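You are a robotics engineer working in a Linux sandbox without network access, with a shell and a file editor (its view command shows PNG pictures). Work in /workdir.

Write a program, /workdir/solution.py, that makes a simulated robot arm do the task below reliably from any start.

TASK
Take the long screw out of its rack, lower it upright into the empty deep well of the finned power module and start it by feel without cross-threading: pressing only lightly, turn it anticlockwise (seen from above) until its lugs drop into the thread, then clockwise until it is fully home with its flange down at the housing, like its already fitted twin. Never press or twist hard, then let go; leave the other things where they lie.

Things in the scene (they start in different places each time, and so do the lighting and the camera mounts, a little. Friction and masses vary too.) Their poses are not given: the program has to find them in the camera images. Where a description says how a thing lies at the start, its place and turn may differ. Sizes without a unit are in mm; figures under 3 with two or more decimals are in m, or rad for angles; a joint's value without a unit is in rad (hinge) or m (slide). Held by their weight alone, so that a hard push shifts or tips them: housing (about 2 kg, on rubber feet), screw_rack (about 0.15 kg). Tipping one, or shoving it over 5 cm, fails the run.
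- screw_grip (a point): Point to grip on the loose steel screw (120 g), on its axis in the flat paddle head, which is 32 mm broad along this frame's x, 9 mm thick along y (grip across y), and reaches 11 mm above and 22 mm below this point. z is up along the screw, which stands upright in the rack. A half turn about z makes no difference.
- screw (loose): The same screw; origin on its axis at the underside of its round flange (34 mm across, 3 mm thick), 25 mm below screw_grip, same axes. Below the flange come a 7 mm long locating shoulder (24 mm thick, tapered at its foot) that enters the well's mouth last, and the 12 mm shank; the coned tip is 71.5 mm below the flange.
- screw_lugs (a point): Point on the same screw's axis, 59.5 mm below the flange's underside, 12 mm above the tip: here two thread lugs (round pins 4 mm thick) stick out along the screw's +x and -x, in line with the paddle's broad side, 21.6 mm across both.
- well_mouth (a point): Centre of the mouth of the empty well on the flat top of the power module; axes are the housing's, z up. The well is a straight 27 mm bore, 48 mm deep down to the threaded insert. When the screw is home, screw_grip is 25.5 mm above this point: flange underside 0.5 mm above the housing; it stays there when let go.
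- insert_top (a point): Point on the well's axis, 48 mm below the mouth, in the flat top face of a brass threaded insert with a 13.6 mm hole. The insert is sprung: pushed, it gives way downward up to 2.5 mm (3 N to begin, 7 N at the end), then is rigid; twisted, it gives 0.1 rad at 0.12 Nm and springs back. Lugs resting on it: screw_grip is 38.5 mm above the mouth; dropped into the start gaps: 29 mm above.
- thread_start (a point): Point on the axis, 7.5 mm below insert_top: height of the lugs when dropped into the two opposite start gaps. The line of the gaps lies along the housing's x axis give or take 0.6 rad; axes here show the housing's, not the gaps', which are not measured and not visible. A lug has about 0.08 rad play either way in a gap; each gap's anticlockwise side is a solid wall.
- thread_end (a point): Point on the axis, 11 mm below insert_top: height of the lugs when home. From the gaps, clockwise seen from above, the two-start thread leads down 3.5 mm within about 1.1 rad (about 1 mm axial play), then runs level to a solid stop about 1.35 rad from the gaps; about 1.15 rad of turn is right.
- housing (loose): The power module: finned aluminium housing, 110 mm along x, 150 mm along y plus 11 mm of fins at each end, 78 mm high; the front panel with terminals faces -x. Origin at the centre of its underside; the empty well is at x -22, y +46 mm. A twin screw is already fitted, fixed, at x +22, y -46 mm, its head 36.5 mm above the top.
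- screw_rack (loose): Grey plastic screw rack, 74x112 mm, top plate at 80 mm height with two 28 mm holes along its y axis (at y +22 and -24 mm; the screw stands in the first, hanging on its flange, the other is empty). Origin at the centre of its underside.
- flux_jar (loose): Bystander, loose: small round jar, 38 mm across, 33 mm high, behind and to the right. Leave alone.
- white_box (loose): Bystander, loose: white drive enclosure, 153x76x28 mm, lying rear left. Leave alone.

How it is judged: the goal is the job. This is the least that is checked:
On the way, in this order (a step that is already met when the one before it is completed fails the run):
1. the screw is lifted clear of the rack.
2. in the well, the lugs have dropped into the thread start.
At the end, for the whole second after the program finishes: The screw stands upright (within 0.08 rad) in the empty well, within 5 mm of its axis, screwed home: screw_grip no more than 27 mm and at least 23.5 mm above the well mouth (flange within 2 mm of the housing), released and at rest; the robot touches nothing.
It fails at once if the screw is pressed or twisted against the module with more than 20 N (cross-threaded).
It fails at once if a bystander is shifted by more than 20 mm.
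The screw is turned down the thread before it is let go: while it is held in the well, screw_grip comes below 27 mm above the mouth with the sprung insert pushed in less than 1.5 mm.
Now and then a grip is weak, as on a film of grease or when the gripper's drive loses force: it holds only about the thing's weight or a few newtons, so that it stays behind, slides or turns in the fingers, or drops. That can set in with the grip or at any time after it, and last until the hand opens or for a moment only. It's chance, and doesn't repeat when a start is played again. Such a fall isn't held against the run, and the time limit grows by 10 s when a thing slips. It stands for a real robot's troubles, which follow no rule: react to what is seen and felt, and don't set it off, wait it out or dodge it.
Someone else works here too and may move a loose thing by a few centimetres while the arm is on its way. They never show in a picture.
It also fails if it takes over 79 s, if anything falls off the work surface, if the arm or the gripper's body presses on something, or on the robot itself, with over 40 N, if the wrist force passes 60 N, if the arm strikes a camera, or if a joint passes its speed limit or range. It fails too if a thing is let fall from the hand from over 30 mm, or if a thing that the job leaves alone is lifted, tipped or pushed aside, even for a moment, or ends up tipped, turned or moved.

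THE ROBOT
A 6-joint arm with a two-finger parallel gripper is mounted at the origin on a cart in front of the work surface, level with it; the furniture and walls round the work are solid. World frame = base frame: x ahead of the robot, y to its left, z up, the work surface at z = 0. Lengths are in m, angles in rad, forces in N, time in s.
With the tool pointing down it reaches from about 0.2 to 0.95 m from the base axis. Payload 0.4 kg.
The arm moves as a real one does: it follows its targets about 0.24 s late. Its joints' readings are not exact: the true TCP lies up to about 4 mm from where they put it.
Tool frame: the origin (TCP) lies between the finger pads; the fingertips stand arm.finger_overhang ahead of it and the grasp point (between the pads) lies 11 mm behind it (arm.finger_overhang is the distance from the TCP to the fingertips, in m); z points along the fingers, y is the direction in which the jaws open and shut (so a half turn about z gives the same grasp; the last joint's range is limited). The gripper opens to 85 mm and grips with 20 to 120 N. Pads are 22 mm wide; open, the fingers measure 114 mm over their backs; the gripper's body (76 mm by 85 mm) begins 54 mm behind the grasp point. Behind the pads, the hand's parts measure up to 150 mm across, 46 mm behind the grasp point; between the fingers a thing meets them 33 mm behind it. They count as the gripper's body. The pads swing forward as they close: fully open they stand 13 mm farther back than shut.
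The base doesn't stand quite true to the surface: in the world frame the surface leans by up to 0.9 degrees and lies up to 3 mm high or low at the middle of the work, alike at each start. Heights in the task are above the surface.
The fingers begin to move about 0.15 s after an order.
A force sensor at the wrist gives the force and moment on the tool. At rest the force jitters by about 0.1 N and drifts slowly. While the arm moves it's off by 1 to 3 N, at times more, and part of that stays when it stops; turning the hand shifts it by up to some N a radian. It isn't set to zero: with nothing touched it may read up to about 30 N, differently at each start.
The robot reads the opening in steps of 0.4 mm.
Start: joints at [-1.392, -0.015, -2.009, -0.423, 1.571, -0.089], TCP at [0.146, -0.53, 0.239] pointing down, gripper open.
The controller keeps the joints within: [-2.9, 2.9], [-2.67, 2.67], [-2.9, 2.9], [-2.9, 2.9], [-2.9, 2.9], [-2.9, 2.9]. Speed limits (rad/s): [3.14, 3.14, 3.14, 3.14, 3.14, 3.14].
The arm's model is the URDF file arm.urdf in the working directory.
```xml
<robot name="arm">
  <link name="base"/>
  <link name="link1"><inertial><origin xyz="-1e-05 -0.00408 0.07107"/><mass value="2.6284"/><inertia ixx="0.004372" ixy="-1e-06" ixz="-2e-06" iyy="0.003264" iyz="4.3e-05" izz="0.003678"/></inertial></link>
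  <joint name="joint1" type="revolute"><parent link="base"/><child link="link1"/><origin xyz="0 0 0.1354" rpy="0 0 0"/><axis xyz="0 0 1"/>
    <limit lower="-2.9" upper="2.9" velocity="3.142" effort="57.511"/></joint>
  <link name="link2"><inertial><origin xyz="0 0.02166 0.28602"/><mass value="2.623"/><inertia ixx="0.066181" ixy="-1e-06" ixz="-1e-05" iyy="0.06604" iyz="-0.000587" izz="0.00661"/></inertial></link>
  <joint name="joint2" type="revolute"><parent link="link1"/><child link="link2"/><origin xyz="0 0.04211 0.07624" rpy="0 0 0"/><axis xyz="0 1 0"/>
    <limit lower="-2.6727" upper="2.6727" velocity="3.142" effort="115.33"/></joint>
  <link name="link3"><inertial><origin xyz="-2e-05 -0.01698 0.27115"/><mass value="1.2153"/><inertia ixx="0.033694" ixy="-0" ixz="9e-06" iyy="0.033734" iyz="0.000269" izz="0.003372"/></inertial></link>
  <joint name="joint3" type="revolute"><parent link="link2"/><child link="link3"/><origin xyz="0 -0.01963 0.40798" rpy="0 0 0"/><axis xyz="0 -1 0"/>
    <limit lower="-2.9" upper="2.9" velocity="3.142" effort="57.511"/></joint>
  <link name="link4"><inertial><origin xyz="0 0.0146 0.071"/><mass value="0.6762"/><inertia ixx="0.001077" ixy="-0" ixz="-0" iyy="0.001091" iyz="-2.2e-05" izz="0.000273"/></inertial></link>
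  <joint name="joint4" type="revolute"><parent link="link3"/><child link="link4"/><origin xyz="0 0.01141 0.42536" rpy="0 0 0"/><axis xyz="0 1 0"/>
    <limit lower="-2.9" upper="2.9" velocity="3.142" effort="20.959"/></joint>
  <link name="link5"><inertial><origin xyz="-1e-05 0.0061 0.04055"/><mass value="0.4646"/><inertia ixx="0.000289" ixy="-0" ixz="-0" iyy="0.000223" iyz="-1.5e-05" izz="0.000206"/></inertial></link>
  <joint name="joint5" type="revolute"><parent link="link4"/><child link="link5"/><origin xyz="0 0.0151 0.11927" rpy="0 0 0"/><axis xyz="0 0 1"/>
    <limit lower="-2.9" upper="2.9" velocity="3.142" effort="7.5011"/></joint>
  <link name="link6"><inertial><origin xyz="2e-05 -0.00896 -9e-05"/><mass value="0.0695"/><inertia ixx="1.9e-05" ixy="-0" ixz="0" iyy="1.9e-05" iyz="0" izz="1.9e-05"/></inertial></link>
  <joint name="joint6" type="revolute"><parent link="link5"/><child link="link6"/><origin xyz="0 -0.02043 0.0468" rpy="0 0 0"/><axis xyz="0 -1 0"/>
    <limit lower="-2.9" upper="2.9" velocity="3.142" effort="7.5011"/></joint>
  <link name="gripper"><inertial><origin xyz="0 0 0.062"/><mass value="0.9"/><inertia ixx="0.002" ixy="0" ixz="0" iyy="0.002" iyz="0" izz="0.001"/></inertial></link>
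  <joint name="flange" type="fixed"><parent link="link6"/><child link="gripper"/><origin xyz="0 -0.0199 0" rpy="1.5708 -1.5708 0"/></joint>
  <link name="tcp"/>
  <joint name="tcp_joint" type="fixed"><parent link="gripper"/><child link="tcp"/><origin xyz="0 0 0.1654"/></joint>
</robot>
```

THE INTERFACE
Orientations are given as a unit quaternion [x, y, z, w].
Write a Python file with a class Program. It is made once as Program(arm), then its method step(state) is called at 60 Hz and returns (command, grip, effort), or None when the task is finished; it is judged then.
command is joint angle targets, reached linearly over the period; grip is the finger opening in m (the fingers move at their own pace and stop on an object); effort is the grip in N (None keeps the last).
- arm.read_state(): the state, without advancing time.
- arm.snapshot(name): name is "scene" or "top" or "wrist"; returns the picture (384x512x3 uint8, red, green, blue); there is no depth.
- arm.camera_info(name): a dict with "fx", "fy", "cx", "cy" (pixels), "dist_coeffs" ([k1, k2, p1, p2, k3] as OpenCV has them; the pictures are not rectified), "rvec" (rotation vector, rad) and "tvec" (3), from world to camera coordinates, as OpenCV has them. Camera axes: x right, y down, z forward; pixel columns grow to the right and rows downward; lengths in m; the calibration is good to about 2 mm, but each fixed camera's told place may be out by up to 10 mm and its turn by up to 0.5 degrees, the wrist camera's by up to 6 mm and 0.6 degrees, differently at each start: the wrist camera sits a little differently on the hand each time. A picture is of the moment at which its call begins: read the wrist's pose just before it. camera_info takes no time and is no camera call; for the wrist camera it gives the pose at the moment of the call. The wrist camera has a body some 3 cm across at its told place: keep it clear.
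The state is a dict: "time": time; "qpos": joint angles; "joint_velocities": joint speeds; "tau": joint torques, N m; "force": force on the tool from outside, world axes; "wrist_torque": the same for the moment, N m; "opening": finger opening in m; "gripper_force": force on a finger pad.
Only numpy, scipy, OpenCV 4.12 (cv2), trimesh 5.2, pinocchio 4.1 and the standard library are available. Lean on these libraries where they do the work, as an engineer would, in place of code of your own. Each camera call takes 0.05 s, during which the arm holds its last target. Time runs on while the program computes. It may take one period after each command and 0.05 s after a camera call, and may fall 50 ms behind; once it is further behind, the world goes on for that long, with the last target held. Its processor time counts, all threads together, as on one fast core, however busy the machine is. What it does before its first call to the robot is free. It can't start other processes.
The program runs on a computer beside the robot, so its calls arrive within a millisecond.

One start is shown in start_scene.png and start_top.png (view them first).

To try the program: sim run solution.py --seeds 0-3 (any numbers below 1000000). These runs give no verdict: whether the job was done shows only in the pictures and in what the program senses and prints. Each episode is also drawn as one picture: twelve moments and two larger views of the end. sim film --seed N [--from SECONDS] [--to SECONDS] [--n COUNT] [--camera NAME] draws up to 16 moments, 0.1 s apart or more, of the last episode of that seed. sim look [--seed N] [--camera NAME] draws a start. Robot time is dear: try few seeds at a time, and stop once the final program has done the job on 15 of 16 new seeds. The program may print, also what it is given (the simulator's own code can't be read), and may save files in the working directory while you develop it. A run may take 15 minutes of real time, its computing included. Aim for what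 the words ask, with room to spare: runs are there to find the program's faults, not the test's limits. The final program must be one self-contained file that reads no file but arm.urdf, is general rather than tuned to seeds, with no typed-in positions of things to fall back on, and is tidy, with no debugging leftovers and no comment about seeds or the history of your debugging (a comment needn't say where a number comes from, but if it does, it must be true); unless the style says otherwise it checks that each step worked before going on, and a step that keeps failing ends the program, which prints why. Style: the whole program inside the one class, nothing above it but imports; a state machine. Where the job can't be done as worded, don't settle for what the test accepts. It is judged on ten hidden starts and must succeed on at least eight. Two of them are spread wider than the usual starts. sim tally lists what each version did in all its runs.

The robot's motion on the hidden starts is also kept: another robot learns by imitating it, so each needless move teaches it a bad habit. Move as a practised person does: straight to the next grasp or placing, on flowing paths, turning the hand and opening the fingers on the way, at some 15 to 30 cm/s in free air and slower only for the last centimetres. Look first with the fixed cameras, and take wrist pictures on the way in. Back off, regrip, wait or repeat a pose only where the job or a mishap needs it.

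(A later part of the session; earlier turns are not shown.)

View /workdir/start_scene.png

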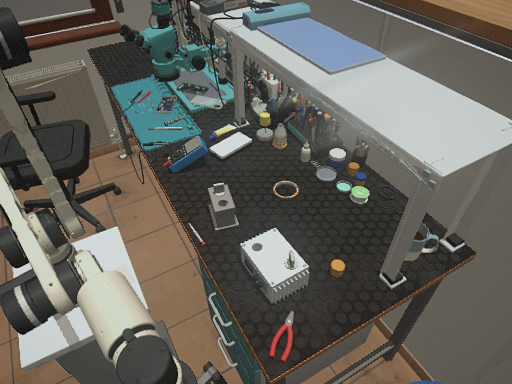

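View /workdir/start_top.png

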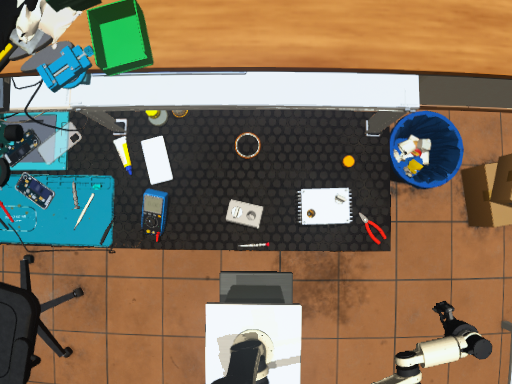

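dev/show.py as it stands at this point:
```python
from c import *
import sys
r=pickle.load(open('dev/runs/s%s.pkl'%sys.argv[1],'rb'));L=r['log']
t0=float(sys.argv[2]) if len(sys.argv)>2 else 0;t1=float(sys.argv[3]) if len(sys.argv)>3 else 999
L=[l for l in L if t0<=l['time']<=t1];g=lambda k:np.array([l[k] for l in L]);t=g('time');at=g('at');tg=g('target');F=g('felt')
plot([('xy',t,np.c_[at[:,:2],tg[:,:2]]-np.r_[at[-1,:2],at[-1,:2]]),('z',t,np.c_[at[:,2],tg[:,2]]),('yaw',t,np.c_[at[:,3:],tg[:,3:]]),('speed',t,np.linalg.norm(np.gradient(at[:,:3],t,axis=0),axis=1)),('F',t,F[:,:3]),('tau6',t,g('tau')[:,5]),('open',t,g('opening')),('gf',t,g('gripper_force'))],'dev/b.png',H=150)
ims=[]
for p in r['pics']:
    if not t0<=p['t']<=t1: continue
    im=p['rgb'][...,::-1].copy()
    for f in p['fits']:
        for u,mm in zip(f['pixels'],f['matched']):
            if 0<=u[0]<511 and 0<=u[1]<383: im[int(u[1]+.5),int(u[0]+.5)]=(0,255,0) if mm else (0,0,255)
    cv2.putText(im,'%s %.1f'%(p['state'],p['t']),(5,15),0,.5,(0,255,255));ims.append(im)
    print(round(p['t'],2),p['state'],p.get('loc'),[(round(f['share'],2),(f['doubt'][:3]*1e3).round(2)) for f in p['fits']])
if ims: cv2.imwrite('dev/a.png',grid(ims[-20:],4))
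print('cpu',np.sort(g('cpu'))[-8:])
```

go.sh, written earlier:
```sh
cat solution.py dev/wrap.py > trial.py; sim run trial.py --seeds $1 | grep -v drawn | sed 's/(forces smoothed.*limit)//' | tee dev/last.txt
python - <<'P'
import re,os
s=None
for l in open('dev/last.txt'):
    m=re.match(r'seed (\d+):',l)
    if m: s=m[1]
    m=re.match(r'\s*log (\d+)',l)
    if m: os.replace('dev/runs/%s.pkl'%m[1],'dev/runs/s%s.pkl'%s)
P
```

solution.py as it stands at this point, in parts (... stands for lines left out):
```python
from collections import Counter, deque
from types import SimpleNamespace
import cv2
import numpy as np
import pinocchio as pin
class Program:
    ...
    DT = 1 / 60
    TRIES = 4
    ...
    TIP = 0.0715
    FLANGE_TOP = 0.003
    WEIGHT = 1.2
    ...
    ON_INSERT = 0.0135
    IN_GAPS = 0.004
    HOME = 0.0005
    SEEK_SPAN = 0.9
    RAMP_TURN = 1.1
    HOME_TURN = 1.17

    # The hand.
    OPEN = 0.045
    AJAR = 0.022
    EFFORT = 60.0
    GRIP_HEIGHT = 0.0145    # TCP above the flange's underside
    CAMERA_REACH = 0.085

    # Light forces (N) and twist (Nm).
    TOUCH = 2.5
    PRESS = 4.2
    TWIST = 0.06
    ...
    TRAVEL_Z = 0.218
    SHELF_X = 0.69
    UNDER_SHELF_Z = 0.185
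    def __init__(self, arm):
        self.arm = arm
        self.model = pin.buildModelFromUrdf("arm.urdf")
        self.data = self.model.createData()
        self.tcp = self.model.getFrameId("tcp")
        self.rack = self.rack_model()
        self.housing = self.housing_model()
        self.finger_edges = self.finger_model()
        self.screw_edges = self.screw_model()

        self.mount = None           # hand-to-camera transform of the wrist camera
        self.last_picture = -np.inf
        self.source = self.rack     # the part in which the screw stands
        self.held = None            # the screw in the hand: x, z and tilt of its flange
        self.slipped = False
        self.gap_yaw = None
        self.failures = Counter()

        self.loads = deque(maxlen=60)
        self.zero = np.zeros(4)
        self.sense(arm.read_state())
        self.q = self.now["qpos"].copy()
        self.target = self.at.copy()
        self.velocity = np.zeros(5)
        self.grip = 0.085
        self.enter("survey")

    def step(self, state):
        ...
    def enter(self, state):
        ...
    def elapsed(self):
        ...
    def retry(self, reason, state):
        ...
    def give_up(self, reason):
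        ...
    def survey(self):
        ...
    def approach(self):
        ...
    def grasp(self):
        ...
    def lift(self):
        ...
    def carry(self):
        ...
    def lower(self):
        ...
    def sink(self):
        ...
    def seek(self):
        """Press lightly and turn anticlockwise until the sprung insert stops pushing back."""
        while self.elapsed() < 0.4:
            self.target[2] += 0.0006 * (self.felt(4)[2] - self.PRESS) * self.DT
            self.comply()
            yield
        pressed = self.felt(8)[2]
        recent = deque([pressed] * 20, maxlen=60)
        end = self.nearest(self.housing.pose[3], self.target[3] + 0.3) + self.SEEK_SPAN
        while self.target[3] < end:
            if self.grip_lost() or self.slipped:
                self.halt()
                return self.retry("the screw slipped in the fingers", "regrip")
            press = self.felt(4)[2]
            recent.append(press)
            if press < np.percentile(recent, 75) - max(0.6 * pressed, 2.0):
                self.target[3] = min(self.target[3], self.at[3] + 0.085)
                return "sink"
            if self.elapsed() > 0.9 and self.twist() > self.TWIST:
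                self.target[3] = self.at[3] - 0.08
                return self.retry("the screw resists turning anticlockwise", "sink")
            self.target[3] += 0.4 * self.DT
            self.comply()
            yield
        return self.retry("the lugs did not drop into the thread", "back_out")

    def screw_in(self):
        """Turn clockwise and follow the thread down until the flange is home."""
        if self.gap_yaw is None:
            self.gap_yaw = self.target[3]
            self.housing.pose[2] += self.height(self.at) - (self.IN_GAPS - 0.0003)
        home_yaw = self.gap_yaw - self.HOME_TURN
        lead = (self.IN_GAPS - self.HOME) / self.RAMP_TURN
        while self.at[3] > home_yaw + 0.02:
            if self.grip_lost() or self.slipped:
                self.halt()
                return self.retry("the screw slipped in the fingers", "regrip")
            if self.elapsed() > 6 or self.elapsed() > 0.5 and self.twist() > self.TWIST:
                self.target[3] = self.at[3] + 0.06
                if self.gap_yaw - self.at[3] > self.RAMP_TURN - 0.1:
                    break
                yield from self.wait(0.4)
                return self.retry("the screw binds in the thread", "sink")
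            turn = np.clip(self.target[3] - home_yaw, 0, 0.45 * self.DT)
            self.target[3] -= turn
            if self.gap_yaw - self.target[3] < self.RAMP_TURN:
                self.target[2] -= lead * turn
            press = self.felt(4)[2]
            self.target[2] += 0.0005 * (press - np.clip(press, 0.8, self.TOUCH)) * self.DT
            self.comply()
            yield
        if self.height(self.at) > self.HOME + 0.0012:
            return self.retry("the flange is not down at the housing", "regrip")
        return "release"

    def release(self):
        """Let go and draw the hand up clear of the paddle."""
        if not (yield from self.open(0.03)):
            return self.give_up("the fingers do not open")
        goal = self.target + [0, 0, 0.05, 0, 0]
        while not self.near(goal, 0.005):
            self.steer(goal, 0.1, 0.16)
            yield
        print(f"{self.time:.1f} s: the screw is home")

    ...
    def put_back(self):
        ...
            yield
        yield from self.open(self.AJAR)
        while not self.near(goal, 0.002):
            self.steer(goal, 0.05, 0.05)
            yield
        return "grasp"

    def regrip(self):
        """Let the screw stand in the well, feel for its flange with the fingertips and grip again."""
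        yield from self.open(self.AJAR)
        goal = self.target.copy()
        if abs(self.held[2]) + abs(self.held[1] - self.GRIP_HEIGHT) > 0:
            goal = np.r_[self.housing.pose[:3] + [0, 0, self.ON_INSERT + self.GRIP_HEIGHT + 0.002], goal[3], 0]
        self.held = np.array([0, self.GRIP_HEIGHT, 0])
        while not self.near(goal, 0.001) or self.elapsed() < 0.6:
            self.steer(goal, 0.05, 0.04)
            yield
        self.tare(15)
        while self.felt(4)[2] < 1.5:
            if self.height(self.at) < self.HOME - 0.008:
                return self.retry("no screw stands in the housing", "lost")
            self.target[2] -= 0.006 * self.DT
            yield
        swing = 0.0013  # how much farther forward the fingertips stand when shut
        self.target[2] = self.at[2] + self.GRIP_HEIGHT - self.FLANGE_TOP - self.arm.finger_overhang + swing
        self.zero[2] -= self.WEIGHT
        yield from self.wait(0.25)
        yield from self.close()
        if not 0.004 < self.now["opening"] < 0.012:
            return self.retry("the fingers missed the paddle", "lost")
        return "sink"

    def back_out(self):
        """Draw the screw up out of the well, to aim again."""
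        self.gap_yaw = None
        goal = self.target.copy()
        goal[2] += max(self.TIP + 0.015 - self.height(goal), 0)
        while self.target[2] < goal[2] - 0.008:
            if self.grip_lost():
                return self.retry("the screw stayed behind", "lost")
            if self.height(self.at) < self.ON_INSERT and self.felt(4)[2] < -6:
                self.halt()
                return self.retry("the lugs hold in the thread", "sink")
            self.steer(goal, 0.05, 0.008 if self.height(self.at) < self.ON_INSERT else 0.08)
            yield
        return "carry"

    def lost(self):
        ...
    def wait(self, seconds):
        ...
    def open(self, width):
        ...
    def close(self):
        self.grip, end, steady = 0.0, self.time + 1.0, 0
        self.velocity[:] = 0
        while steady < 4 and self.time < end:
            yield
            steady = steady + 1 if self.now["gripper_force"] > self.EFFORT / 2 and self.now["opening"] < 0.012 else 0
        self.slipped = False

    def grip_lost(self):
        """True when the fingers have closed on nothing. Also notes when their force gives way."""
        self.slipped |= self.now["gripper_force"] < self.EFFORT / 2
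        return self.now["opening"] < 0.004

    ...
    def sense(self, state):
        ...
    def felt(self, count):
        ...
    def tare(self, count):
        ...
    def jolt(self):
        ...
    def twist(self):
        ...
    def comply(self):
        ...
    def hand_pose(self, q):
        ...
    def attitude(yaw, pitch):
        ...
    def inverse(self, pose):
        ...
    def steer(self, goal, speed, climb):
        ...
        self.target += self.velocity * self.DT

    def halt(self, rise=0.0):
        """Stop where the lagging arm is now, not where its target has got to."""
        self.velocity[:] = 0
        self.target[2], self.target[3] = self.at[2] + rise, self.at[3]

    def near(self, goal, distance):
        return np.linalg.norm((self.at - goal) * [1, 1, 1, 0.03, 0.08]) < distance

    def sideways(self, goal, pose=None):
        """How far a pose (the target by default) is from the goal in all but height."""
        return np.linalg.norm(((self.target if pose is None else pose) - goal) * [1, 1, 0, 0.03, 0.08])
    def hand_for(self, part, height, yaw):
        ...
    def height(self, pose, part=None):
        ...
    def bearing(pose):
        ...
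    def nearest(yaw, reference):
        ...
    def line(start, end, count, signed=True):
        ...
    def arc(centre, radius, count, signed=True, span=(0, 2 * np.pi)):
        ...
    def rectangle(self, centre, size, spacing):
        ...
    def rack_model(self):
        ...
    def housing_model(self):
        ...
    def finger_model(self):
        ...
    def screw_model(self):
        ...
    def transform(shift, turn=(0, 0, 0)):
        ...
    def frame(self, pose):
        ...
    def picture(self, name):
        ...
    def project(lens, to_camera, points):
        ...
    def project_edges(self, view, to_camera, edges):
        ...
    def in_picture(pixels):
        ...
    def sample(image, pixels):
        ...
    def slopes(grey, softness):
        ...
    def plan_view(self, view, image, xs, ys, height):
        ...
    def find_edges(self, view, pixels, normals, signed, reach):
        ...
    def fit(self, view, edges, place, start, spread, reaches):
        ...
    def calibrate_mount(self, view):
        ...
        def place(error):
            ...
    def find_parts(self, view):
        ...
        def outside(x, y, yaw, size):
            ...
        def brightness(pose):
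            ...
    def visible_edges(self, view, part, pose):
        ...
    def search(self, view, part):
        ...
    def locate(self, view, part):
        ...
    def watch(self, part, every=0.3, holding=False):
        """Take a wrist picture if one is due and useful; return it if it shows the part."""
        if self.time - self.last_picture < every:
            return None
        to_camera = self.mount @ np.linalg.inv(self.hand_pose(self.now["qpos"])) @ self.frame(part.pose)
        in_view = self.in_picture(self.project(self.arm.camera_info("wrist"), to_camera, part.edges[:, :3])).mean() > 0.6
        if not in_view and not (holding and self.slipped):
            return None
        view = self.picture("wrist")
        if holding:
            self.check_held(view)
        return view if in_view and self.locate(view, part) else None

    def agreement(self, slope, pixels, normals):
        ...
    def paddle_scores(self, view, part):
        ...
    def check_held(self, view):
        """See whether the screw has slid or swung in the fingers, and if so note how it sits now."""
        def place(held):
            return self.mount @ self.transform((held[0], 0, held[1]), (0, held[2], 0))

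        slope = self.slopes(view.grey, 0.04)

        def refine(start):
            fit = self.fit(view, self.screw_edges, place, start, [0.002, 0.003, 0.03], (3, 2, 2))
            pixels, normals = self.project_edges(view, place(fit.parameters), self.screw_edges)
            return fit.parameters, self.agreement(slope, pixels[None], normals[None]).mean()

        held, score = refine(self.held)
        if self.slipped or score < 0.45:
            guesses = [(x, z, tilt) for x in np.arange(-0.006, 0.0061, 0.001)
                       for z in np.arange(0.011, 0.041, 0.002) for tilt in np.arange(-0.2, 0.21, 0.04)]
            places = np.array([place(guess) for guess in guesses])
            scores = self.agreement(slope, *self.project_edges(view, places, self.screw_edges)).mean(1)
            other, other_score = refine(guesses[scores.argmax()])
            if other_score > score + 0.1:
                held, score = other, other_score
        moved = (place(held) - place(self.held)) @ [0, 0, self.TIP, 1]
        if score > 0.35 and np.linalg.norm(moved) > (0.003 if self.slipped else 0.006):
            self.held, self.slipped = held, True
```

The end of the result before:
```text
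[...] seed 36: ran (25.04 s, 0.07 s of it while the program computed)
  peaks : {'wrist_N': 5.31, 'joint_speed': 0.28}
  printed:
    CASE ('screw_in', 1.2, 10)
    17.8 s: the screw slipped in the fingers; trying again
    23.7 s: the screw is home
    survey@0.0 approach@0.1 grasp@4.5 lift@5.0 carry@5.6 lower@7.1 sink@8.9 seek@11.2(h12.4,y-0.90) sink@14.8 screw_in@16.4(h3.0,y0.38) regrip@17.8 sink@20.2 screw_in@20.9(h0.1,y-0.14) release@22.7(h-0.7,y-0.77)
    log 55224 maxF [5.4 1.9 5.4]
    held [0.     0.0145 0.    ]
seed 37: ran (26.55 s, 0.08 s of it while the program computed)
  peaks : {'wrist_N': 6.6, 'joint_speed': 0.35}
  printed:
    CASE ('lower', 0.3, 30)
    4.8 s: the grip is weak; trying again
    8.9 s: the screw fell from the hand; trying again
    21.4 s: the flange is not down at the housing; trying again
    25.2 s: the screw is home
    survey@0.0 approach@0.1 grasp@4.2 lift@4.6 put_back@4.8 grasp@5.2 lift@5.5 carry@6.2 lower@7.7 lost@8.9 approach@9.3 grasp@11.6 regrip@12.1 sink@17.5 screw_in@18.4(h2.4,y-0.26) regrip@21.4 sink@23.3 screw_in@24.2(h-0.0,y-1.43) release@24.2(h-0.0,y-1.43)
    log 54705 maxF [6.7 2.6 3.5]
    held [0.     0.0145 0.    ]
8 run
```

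```bash
cd /workdir; python dev/show.py 33 8.5 11.5; python dev/show.py 30 9 19 >/dev/null; cp dev/b.png dev/b0.png;  python dev/show.py 33 8.5 11.5 >/dev/null
```

View /workdir/dev/a.png

View /workdir/dev/b0.png

```text
8.61 carry ('housing', True, array([ 0.437 ,  0.1691,  0.0783, -0.1463])) [(np.float64(0.59), array([ 0.49,  0.98, 10.83])), (np.float64(0.84), array([0.34, 0.67, 7.45])), (np.float64(0.59), array([0.23, 0.32, 0.59]))]
8.91 carry ('housing', True, array([ 0.4366,  0.1697,  0.0779, -0.1448])) [(np.float64(0.7), array([0.4 , 0.95, 9.22])), (np.float64(0.82), array([0.39, 0.72, 7.19])), (np.float64(0.7), array([0.16, 0.2 , 0.42]))]
9.22 carry ('housing', True, array([ 0.4545,  0.173 ,  0.0774, -0.1441])) [(np.float64(0.75), array([0.38, 0.87, 7.66])), (np.float64(0.78), array([0.14, 0.17, 0.37]))]
9.53 carry ('housing', True, array([ 0.4547,  0.1725,  0.0767, -0.145 ])) [(np.float64(0.84), array([0.42, 1.01, 6.5 ])), (np.float64(0.82), array([0.12, 0.16, 0.32]))]
9.74 lower ('housing', True, array([ 0.4549,  0.1725,  0.0769, -0.145 ])) [(np.float64(0.75), array([0.36, 0.79, 5.83])), (np.float64(0.8), array([0.12, 0.17, 0.32]))]
9.94 lower ('housing', True, array([ 0.4547,  0.1724,  0.0768, -0.145 ])) [(np.float64(0.8), array([0.39, 0.86, 5.59])), (np.float64(0.7), array([0.5 , 1.06, 7.22])), (np.float64(0.85), array([0.11, 0.16, 0.31]))]
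10.16 lower ('housing', True, array([ 0.4547,  0.1725,  0.0768, -0.1449])) [(np.float64(0.64), array([0.63, 1.79, 5.85])), (np.float64(0.79), array([0.35, 0.76, 6.08])), (np.float64(0.8), array([0.11, 0.16, 0.3 ]))]
10.38 lower ('housing', True, array([ 0.4546,  0.1724,  0.0767, -0.1451])) [(np.float64(0.54), array([ 0.56,  1.39, 16.89])), (np.float64(0.59), array([0.4 , 0.82, 9.76])), (np.float64(0.81), array([0.11, 0.16, 0.3 ]))]
10.68 carry ('housing', True, array([ 0.4544,  0.1729,  0.0774, -0.1443])) [(np.float64(0.64), array([0.36, 0.81, 7.36])), (np.float64(0.79), array([0.36, 0.69, 6.74])), (np.float64(0.84), array([0.11, 0.16, 0.29]))]
10.99 carry ('housing', True, array([ 0.4548,  0.1723,  0.0774, -0.1455])) [(np.float64(0.82), array([0.37, 0.92, 5.83])), (np.float64(0.75), array([0.41, 0.79, 7.19])), (np.float64(0.83), array([0.12, 0.18, 0.33]))]
11.19 lower ('housing', True, array([ 0.455 ,  0.1725,  0.0771, -0.1455])) [(np.float64(0.77), array([0.46, 1.27, 5.98])), (np.float64(0.79), array([0.36, 0.72, 7.29])), (np.float64(0.85), array([0.12, 0.17, 0.33]))]
11.41 lower ('housing', True, array([ 0.4546,  0.1724,  0.0766, -0.1451])) [(np.float64(0.8), array([0.32, 0.65, 6.27])), (np.float64(0.8), array([0.32, 0.65, 6.27])), (np.float64(0.86), array([0.11, 0.17, 0.32]))]
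cpu [0.0683 0.0687 0.0691 0.0698 0.0701 0.0705 0.0735 0.0741]
```

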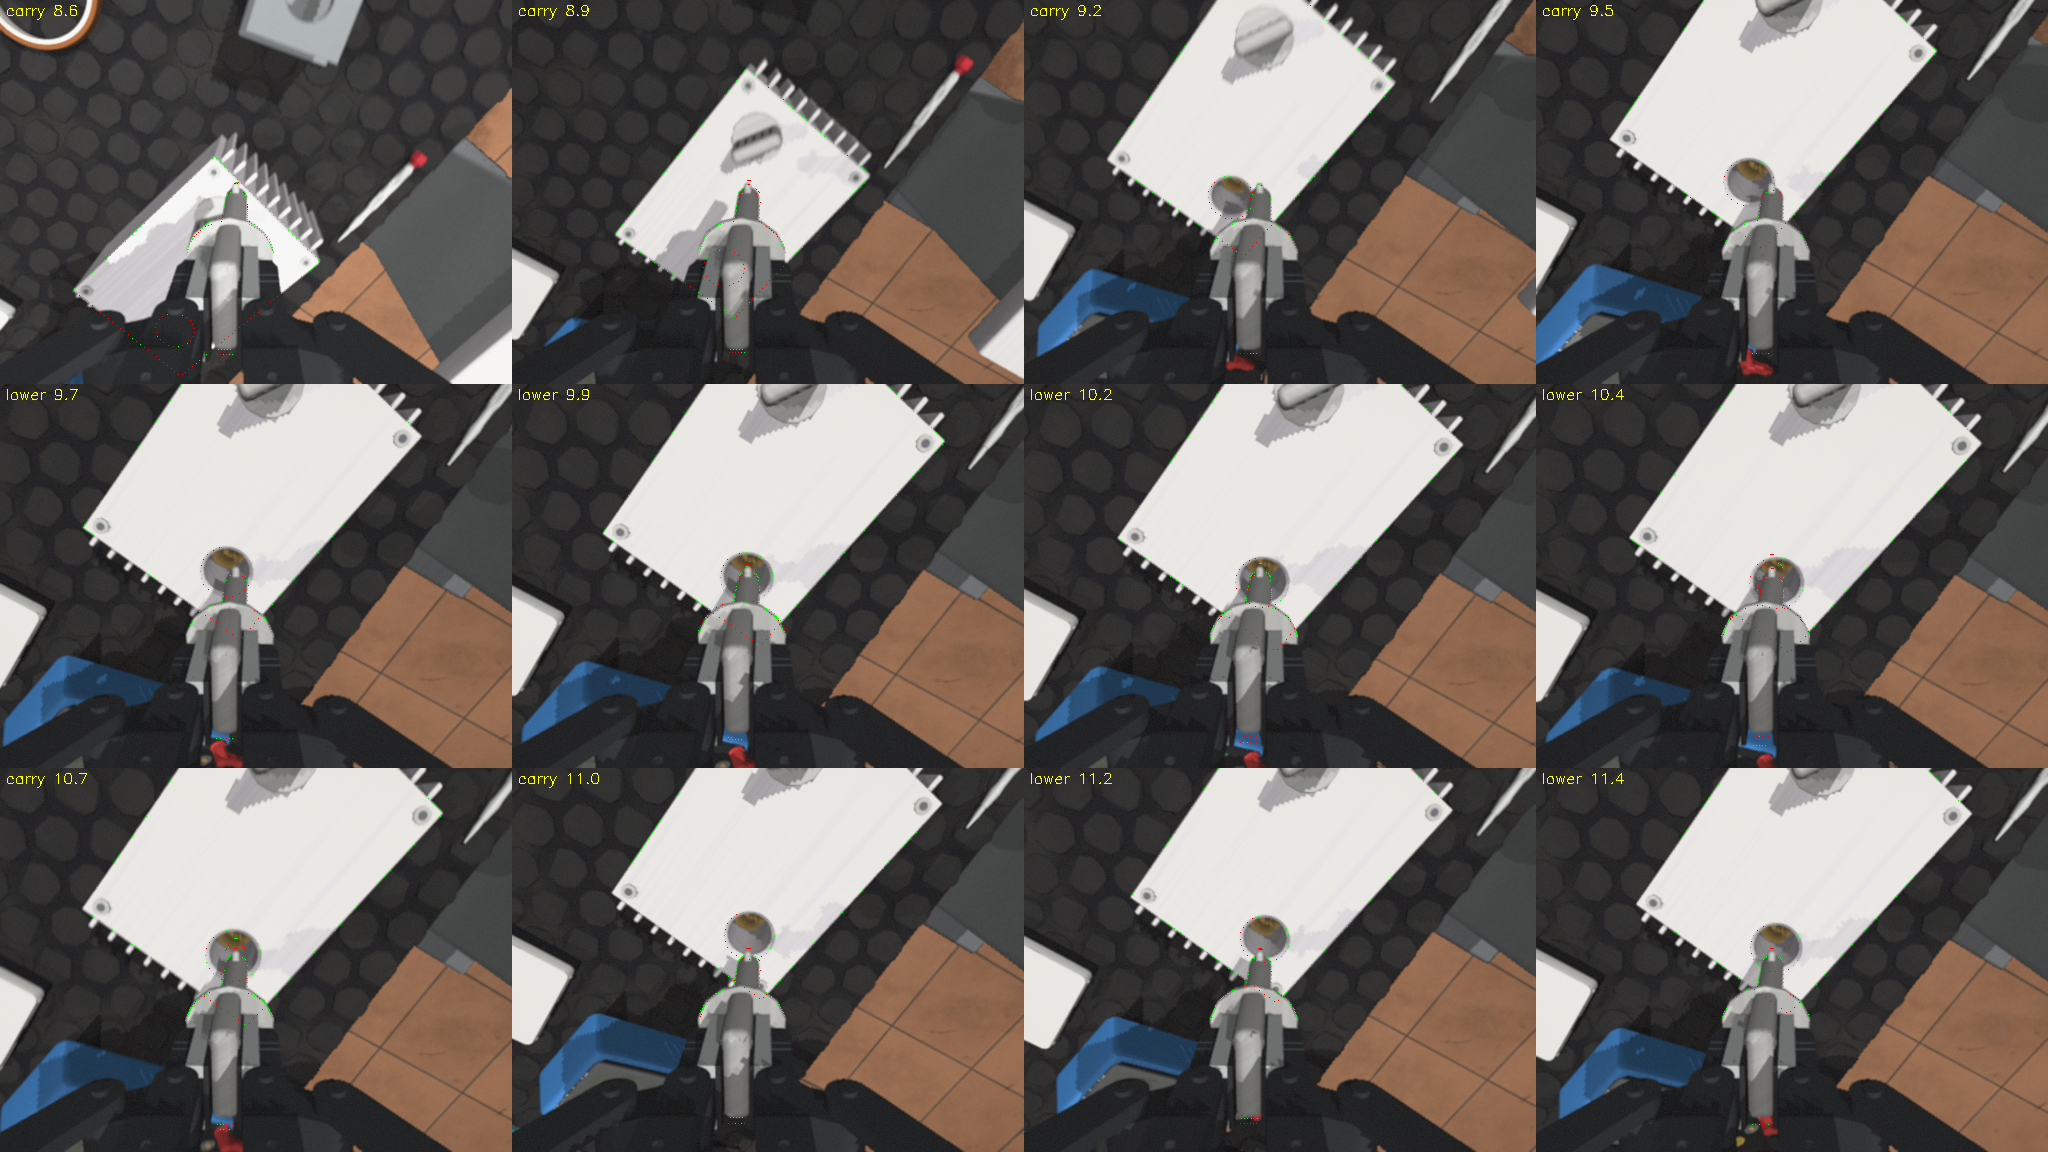

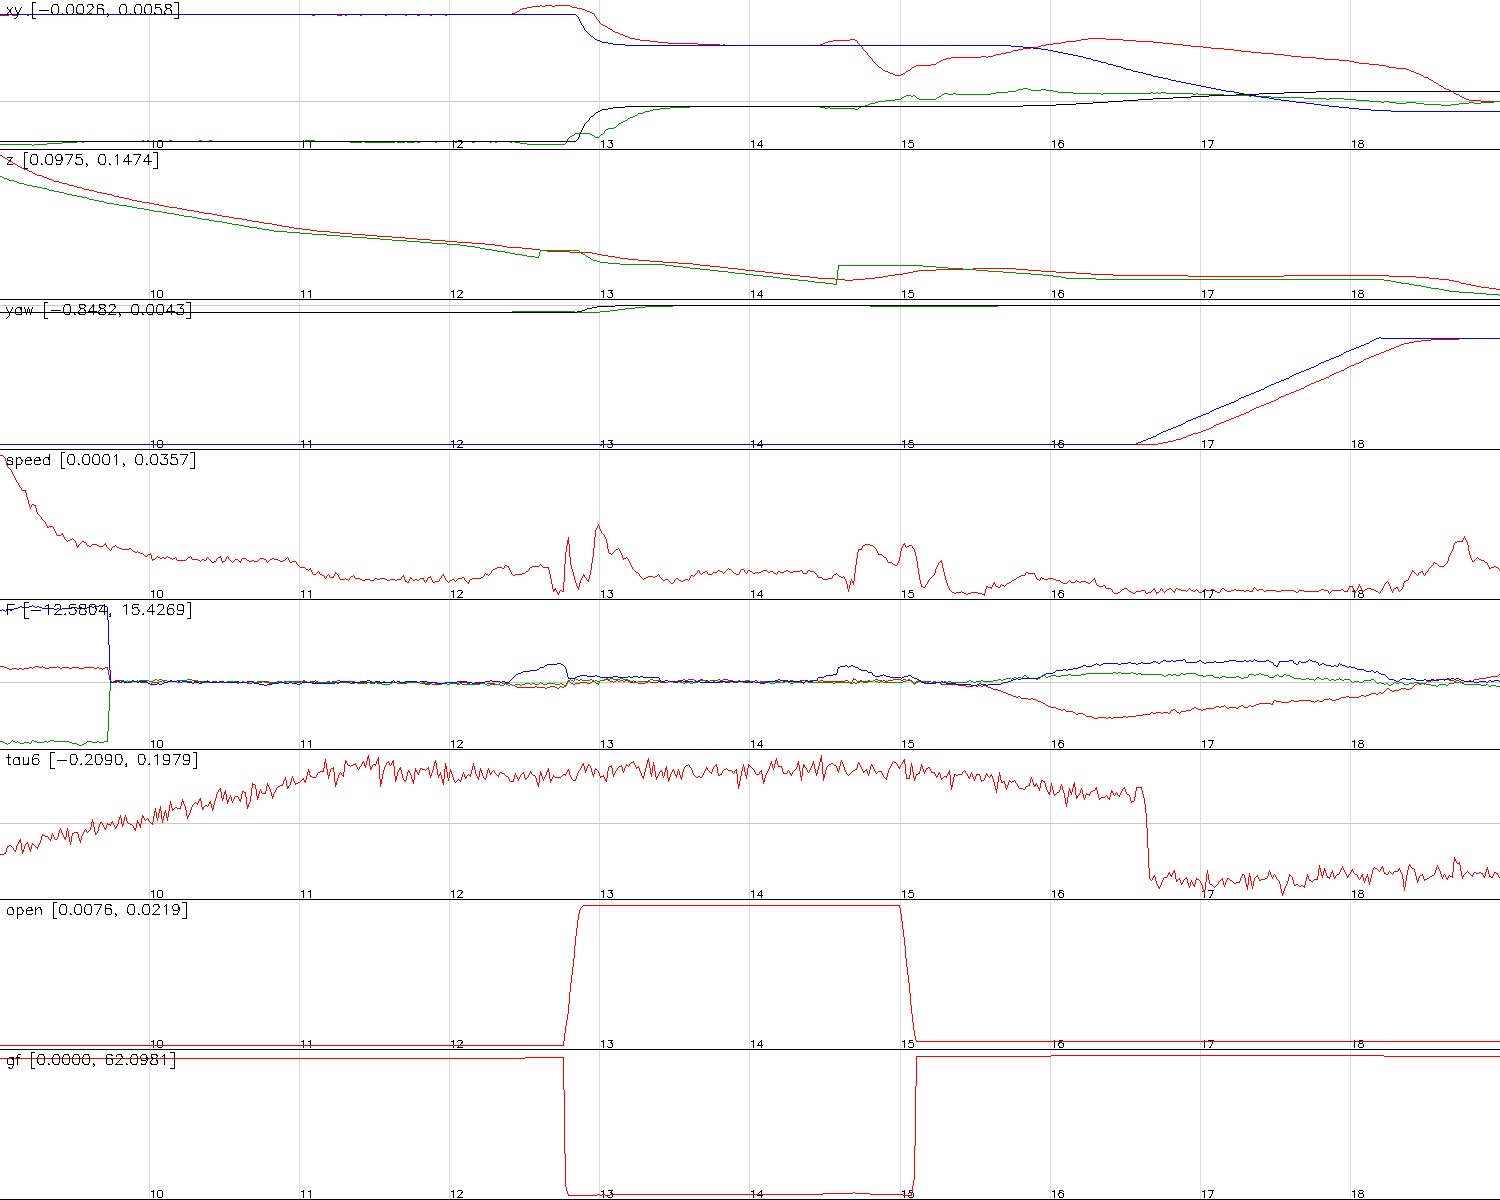

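```bash
cd /workdir; python - <<'E'
s=open('solution.py').read()
def rep(a,b,n=1):
    global s
    assert s.count(a)>=1,a
    s=s.replace(a,b)
def sub(a,b,t):
    global s
    s=s[:s.index('    def %s('%a)]+t+s[s.index(b):]
rep("EFFORT = 60.0","EFFORT = 50.0")
rep("""        self.slipped = False
        self.gap_yaw""","""        self.slipped = False        # this grip has given way at some time
        self.rechecks = 0           # pictures still to be spent on how the screw sits after a slip
        self.gap_yaw""")
rep("""        self.slipped |= self.now["gripper_force"] < self.EFFORT / 2
""","""        if self.now["gripper_force"] < self.EFFORT / 2:
            self.slipped, self.rechecks = True, 2
""")
rep("(holding and self.slipped)","(holding and self.rechecks)")
sub('screw_in','    def release(','''    def screw_in(self):
        """Turn clockwise and follow the thread down until the flange is home."""
        if self.gap_yaw is None:
            self.gap_yaw = self.target[3]
        home_yaw = self.gap_yaw - self.HOME_TURN
        lead = (self.IN_GAPS - self.HOME) / self.RAMP_TURN
        home_z = self.at[2] - lead * max(self.RAMP_TURN - (self.gap_yaw - self.at[3]), 0)
        while self.at[3] > home_yaw + 0.02:
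            if self.grip_lost() or self.slipped:
                self.halt()
                return self.retry("the screw slipped in the fingers", "regrip")
            if self.elapsed() > 6 or self.elapsed() > 0.5 and self.twist() > self.TWIST:
                self.target[3] = self.at[3] + 0.06
                if self.at[3] < home_yaw + 0.2 or self.height(self.at) < self.HOME + 0.001:
                    return "release"
                yield from self.wait(0.4)
                return self.retry("the screw binds in the thread", "sink")
            angle = np.clip(self.target[3] - home_yaw, 0, 0.45 * self.DT)
            self.turn(-angle)
            if self.gap_yaw - self.target[3] < self.RAMP_TURN:
                self.target[2] -= lead * angle
            press = self.felt(4)[2]
            self.target[2] += 0.0005 * (press - np.clip(press, 0.8, self.TOUCH)) * self.DT
            self.comply()
            yield
        if self.at[2] > home_z + 0.0015 and self.height(self.at) > self.HOME + 0.001:
            return self.retry("the flange is not down at the housing", "regrip")
        return "release"

''')
rep("self.target[3] += 0.4 * self.DT","self.turn(0.4 * self.DT)")
rep("    def near(self","""    def turn(self, angle):
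        \"\"\"Turn the target about the held screw's axis.\"\"\"
        flange = [self.held[0], 0, self.held[1]]
        self.target[:3] += self.attitude(*self.target[3:]) @ flange
        self.target[3] += angle
        self.target[:3] -= self.attitude(*self.target[3:]) @ flange

    def near(self""")
sub('regrip','    def back_out(','''    def regrip(self):
        """Let the screw stand in the well, feel for its flange with the fingertips and grip again."""
        yield from self.open(self.AJAR)
        goal = self.target.copy()
        if goal[4]:
            goal[[0, 1, 4]] = *self.housing.pose[:2], 0
        while not self.near(goal, 0.0015) and self.elapsed() < 2 or self.elapsed() < 0.5:
            self.steer(goal, 0.05, 0.04)
            yield
        self.tare(10)
        self.held = np.array([0, self.arm.finger_overhang + self.FLANGE_TOP, 0])
        while self.felt(4)[2] < 1.5:
            if self.height(self.at) < self.HOME - 0.005:
                return self.retry("the fingertips do not find the flange", "lost")
            self.target[2] -= (0.012 if self.height(self.target) > self.ON_INSERT + 0.002 else 0.005) * self.DT
            yield
        self.halt()
        self.zero[2] -= self.WEIGHT
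        yield from self.close()
        if not 0.004 < self.now["opening"] < 0.012:
            return self.retry("the fingers missed the paddle", "lost")
        return "sink"

''')
s=s[:s.index('        held, score = refine(self.held)')]+'''        held, score = refine(self.held)
        if self.rechecks or score < 0.45:
            guesses = np.array([(x, z, tilt) for x in np.arange(-0.006, 0.0061, 0.001)
                                for z in np.arange(0.011, 0.041, 0.002) for tilt in np.arange(-0.2, 0.21, 0.04)])
            places = np.array([place(guess) for guess in guesses])
            scores = self.agreement(slope, *self.project_edges(view, places, self.screw_edges)).mean(1)
            other, other_score = refine(guesses[(scores - 0.5 * abs(guesses[:, 2])).argmax()])
            if other_score > score + 0.1:
                held, score = other, other_score
        slid = held[1] - self.held[1] > 0.006 and score > 0.5
        moved = np.linalg.norm((place(held) - place(self.held)) @ [0, 0, self.TIP, 1]) > 0.0025 and score > 0.35
        if slid or moved and self.rechecks:
            self.held = held
        self.slipped |= slid
        self.rechecks = max(self.rechecks - 1, 0)
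'''
open('solution.py','w').write(s)
E
bash go.sh 100-115 | grep -v "printed\|is home"
```

```text
seed 100: ran (21.08 s, 0.07 s of it while the program computed)
  peaks : {'wrist_N': 4.5, 'joint_speed': 0.37}
    survey@0.0 approach@0.1 grasp@4.7 lift@5.1 carry@5.7 lower@7.6 sink@9.4 seek@11.8(h12.1,y-0.88) sink@14.3 screw_in@15.8(h3.0,y-0.05) release@18.7(h-0.3,y-1.20)
    log 49138 maxF [2.2 1.1 6.1]
seed 101: ran (18.68 s, 0.07 s of it while the program computed)
  peaks : {'wrist_N': 3.56, 'joint_speed': 0.36}
    survey@0.0 approach@0.1 grasp@3.9 lift@4.3 carry@5.0 lower@6.8 sink@8.7 seek@11.0(h12.2,y-0.90) sink@11.9 screw_in@13.4(h3.1,y-0.71) release@16.3(h-0.1,y-1.86)
    log 51848 maxF [1.4 1.  5. ]
seed 102: ran (23.62 s, 0.07 s of it while the program computed)
  peaks : {'wrist_N': 5.68, 'joint_speed': 0.29}; upsets: ['housing was moved 26 mm at 2.1 s']
    5.7 s: the grip is weak; trying again
    16.8 s: the screw binds in the thread; trying again
    survey@0.0 approach@0.1 grasp@5.0 lift@5.5 put_back@5.7 grasp@6.1 lift@6.4 carry@7.0 lower@9.1 sink@10.9 seek@13.5(h10.6,y-0.90) sink@15.8 screw_in@15.8(h8.1,y-0.20) sink@16.8 screw_in@18.5(h1.2,y-0.27) release@21.2(h-1.6,y-1.36)
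    log 57158 maxF [2.1 0.9 7. ]
seed 103: ran (21.33 s, 0.07 s of it while the program computed)
  peaks : {'wrist_N': 4.05, 'joint_speed': 0.51}; upsets: ['housing was moved 18 mm at 3.4 s']
    survey@0.0 approach@0.1 grasp@4.3 lift@4.7 carry@5.3 lower@6.8 sink@8.6 seek@10.9(h12.6,y-0.90) sink@14.5 screw_in@16.1(h3.1,y0.40) release@19.0(h0.1,y-0.75)
    log 55048 maxF [1.8 1.1 5.8]
seed 104: ran (22.16 s, 0.07 s of it while the program computed)
  peaks : {'wrist_N': 3.72, 'joint_speed': 0.29}
    survey@0.0 approach@0.1 grasp@4.7 lift@5.1 carry@5.7 lower@7.8 sink@9.8 seek@12.1(h12.6,y-0.90) sink@15.3 screw_in@16.9(h3.2,y0.25) release@19.8(h-0.0,y-0.90)
    log 52957 maxF [1.3 1.1 5.9]
seed 105: ran (20.47 s, 0.07 s of it while the program computed)
  peaks : {'wrist_N': 3.97, 'joint_speed': 0.3}; upsets: ['housing was moved 29 mm at 7.2 s']
    survey@0.0 approach@0.1 grasp@4.6 lift@5.1 carry@5.7 lower@7.8 sink@9.7 seek@12.0(h12.2,y-0.90) sink@13.6 screw_in@15.2(h2.9,y-0.42) release@18.1(h-0.3,y-1.57)
    log 57709 maxF [1.5 0.9 5.9]
seed 106: ran (19.84 s, 0.07 s of it while the program computed)
  peaks : {'wrist_N': 3.34, 'joint_speed': 0.48}
    survey@0.0 approach@0.1 grasp@4.2 lift@4.7 carry@5.3 lower@7.6 sink@9.4 seek@11.7(h12.5,y-0.90) sink@13.0 screw_in@14.6(h3.0,y-0.55) release@17.5(h-0.0,y-1.70)
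    log 50719 maxF [1.6 0.8 5.3]
seed 107: ran (20.15 s, 0.07 s of it while the program computed)
  peaks : {'wrist_N': 3.13, 'joint_speed': 0.38}
    survey@0.0 approach@0.1 grasp@4.8 lift@5.3 carry@5.9 lower@7.8 sink@9.8 seek@12.1(h12.7,y-0.90) sink@13.3 screw_in@14.9(h3.1,y-0.60) release@17.8(h-0.0,y-1.75)
    log 54741 maxF [1.3 1.2 4.7]
seed 108: ran (19.69 s, 0.07 s of it while the program computed)
  peaks : {'wrist_N': 3.34, 'joint_speed': 0.3}; upsets: ['housing was moved 27 mm at 6.8 s']
    survey@0.0 approach@0.1 grasp@4.6 lift@5.0 carry@5.7 lower@7.4 sink@9.5 seek@11.7(h12.9,y-0.90) sink@12.9 screw_in@14.5(h3.5,y-0.58) release@17.3(h0.2,y-1.74)
    log 51996 maxF [2.1 1.4 4.9]
seed 109: ran (19.67 s, 0.08 s of it while the program computed)
  peaks : {'wrist_N': 6.7, 'joint_speed': 0.52}
    4.5 s: the grip is weak; trying again
    5.4 s: the grip is weak; trying again
    survey@0.0 approach@0.1 grasp@3.8 lift@4.3 put_back@4.5 grasp@4.9 lift@5.2 put_back@5.4 grasp@5.9 lift@6.2 carry@6.8 lower@8.5 sink@10.3 seek@13.1(h9.0,y-0.90) sink@14.4 screw_in@14.4(h4.9,y-0.60) release@17.3(h-3.2,y-1.76)
    log 52371 maxF [4.9 1.  8.1]
seed 110: ran (20.54 s, 0.07 s of it while the program computed)
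  peaks : {'wrist_N': 3.75, 'joint_speed': 0.54}
    survey@0.0 approach@0.1 grasp@4.3 lift@4.7 carry@5.4 lower@7.0 sink@8.8 seek@11.0(h12.8,y-0.90) sink@13.8 screw_in@15.3(h3.5,y0.02) release@18.2(h0.2,y-1.13)
    log 50772 maxF [1.6 1.4 5.5]
seed 111: ran (20.61 s, 0.07 s of it while the program computed)
  peaks : {'wrist_N': 3.64, 'joint_speed': 0.37}
    survey@0.0 approach@0.1 grasp@4.9 lift@5.3 carry@5.9 lower@7.4 sink@9.5 seek@11.7(h12.6,y-0.90) sink@13.8 screw_in@15.3(h3.1,y-0.24) release@18.2(h-0.1,y-1.40)
    log 56650 maxF [1.5 1.1 5.2]
seed 112: ran (23.67 s, 0.07 s of it while the program computed)
  peaks : {'wrist_N': 4.27, 'joint_speed': 0.36}
    16.9 s: the screw resists turning anticlockwise; trying again
    survey@0.0 approach@0.1 grasp@4.9 lift@5.4 carry@6.0 lower@7.9 sink@9.7 seek@12.1(h11.7,y-0.87) sink@15.2 seek@15.2(h8.9,y0.11) sink@16.9 screw_in@18.4(h2.2,y0.53) release@21.3(h-0.5,y-0.62)
    log 58562 maxF [1.6 1.2 6.2]
seed 113: ran (19.59 s, 0.07 s of it while the program computed)
  peaks : {'wrist_N': 3.54, 'joint_speed': 0.28}
    survey@0.0 approach@0.1 grasp@4.6 lift@5.1 carry@5.7 lower@7.2 sink@9.3 seek@11.5(h12.6,y-0.90) sink@12.8 screw_in@14.3(h3.5,y-0.55) release@17.2(h0.2,y-1.70)
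    log 51499 maxF [1.  0.7 5.6]
seed 114: ran (19.01 s, 0.07 s of it while the program computed)
  peaks : {'wrist_N': 3.77, 'joint_speed': 0.56}
    survey@0.0 approach@0.1 grasp@3.8 lift@4.2 carry@4.8 lower@6.8 sink@8.6 seek@10.9(h12.5,y-0.90) sink@12.2 screw_in@13.7(h3.4,y-0.54) release@16.6(h0.1,y-1.69)
    log 50477 maxF [1.5 1.1 5.5]
seed 115: ran (19.31 s, 0.07 s of it while the program computed)
  peaks : {'wrist_N': 3.06, 'joint_speed': 0.41}
    survey@0.0 approach@0.1 grasp@4.0 lift@4.4 carry@5.0 lower@7.1 sink@8.9 seek@11.2(h12.5,y-0.90) sink@12.4 screw_in@14.0(h2.9,y-0.57) release@16.9(h-0.2,y-1.72)
    log 54093 maxF [1.2 1.2 4.8]
16 run
```

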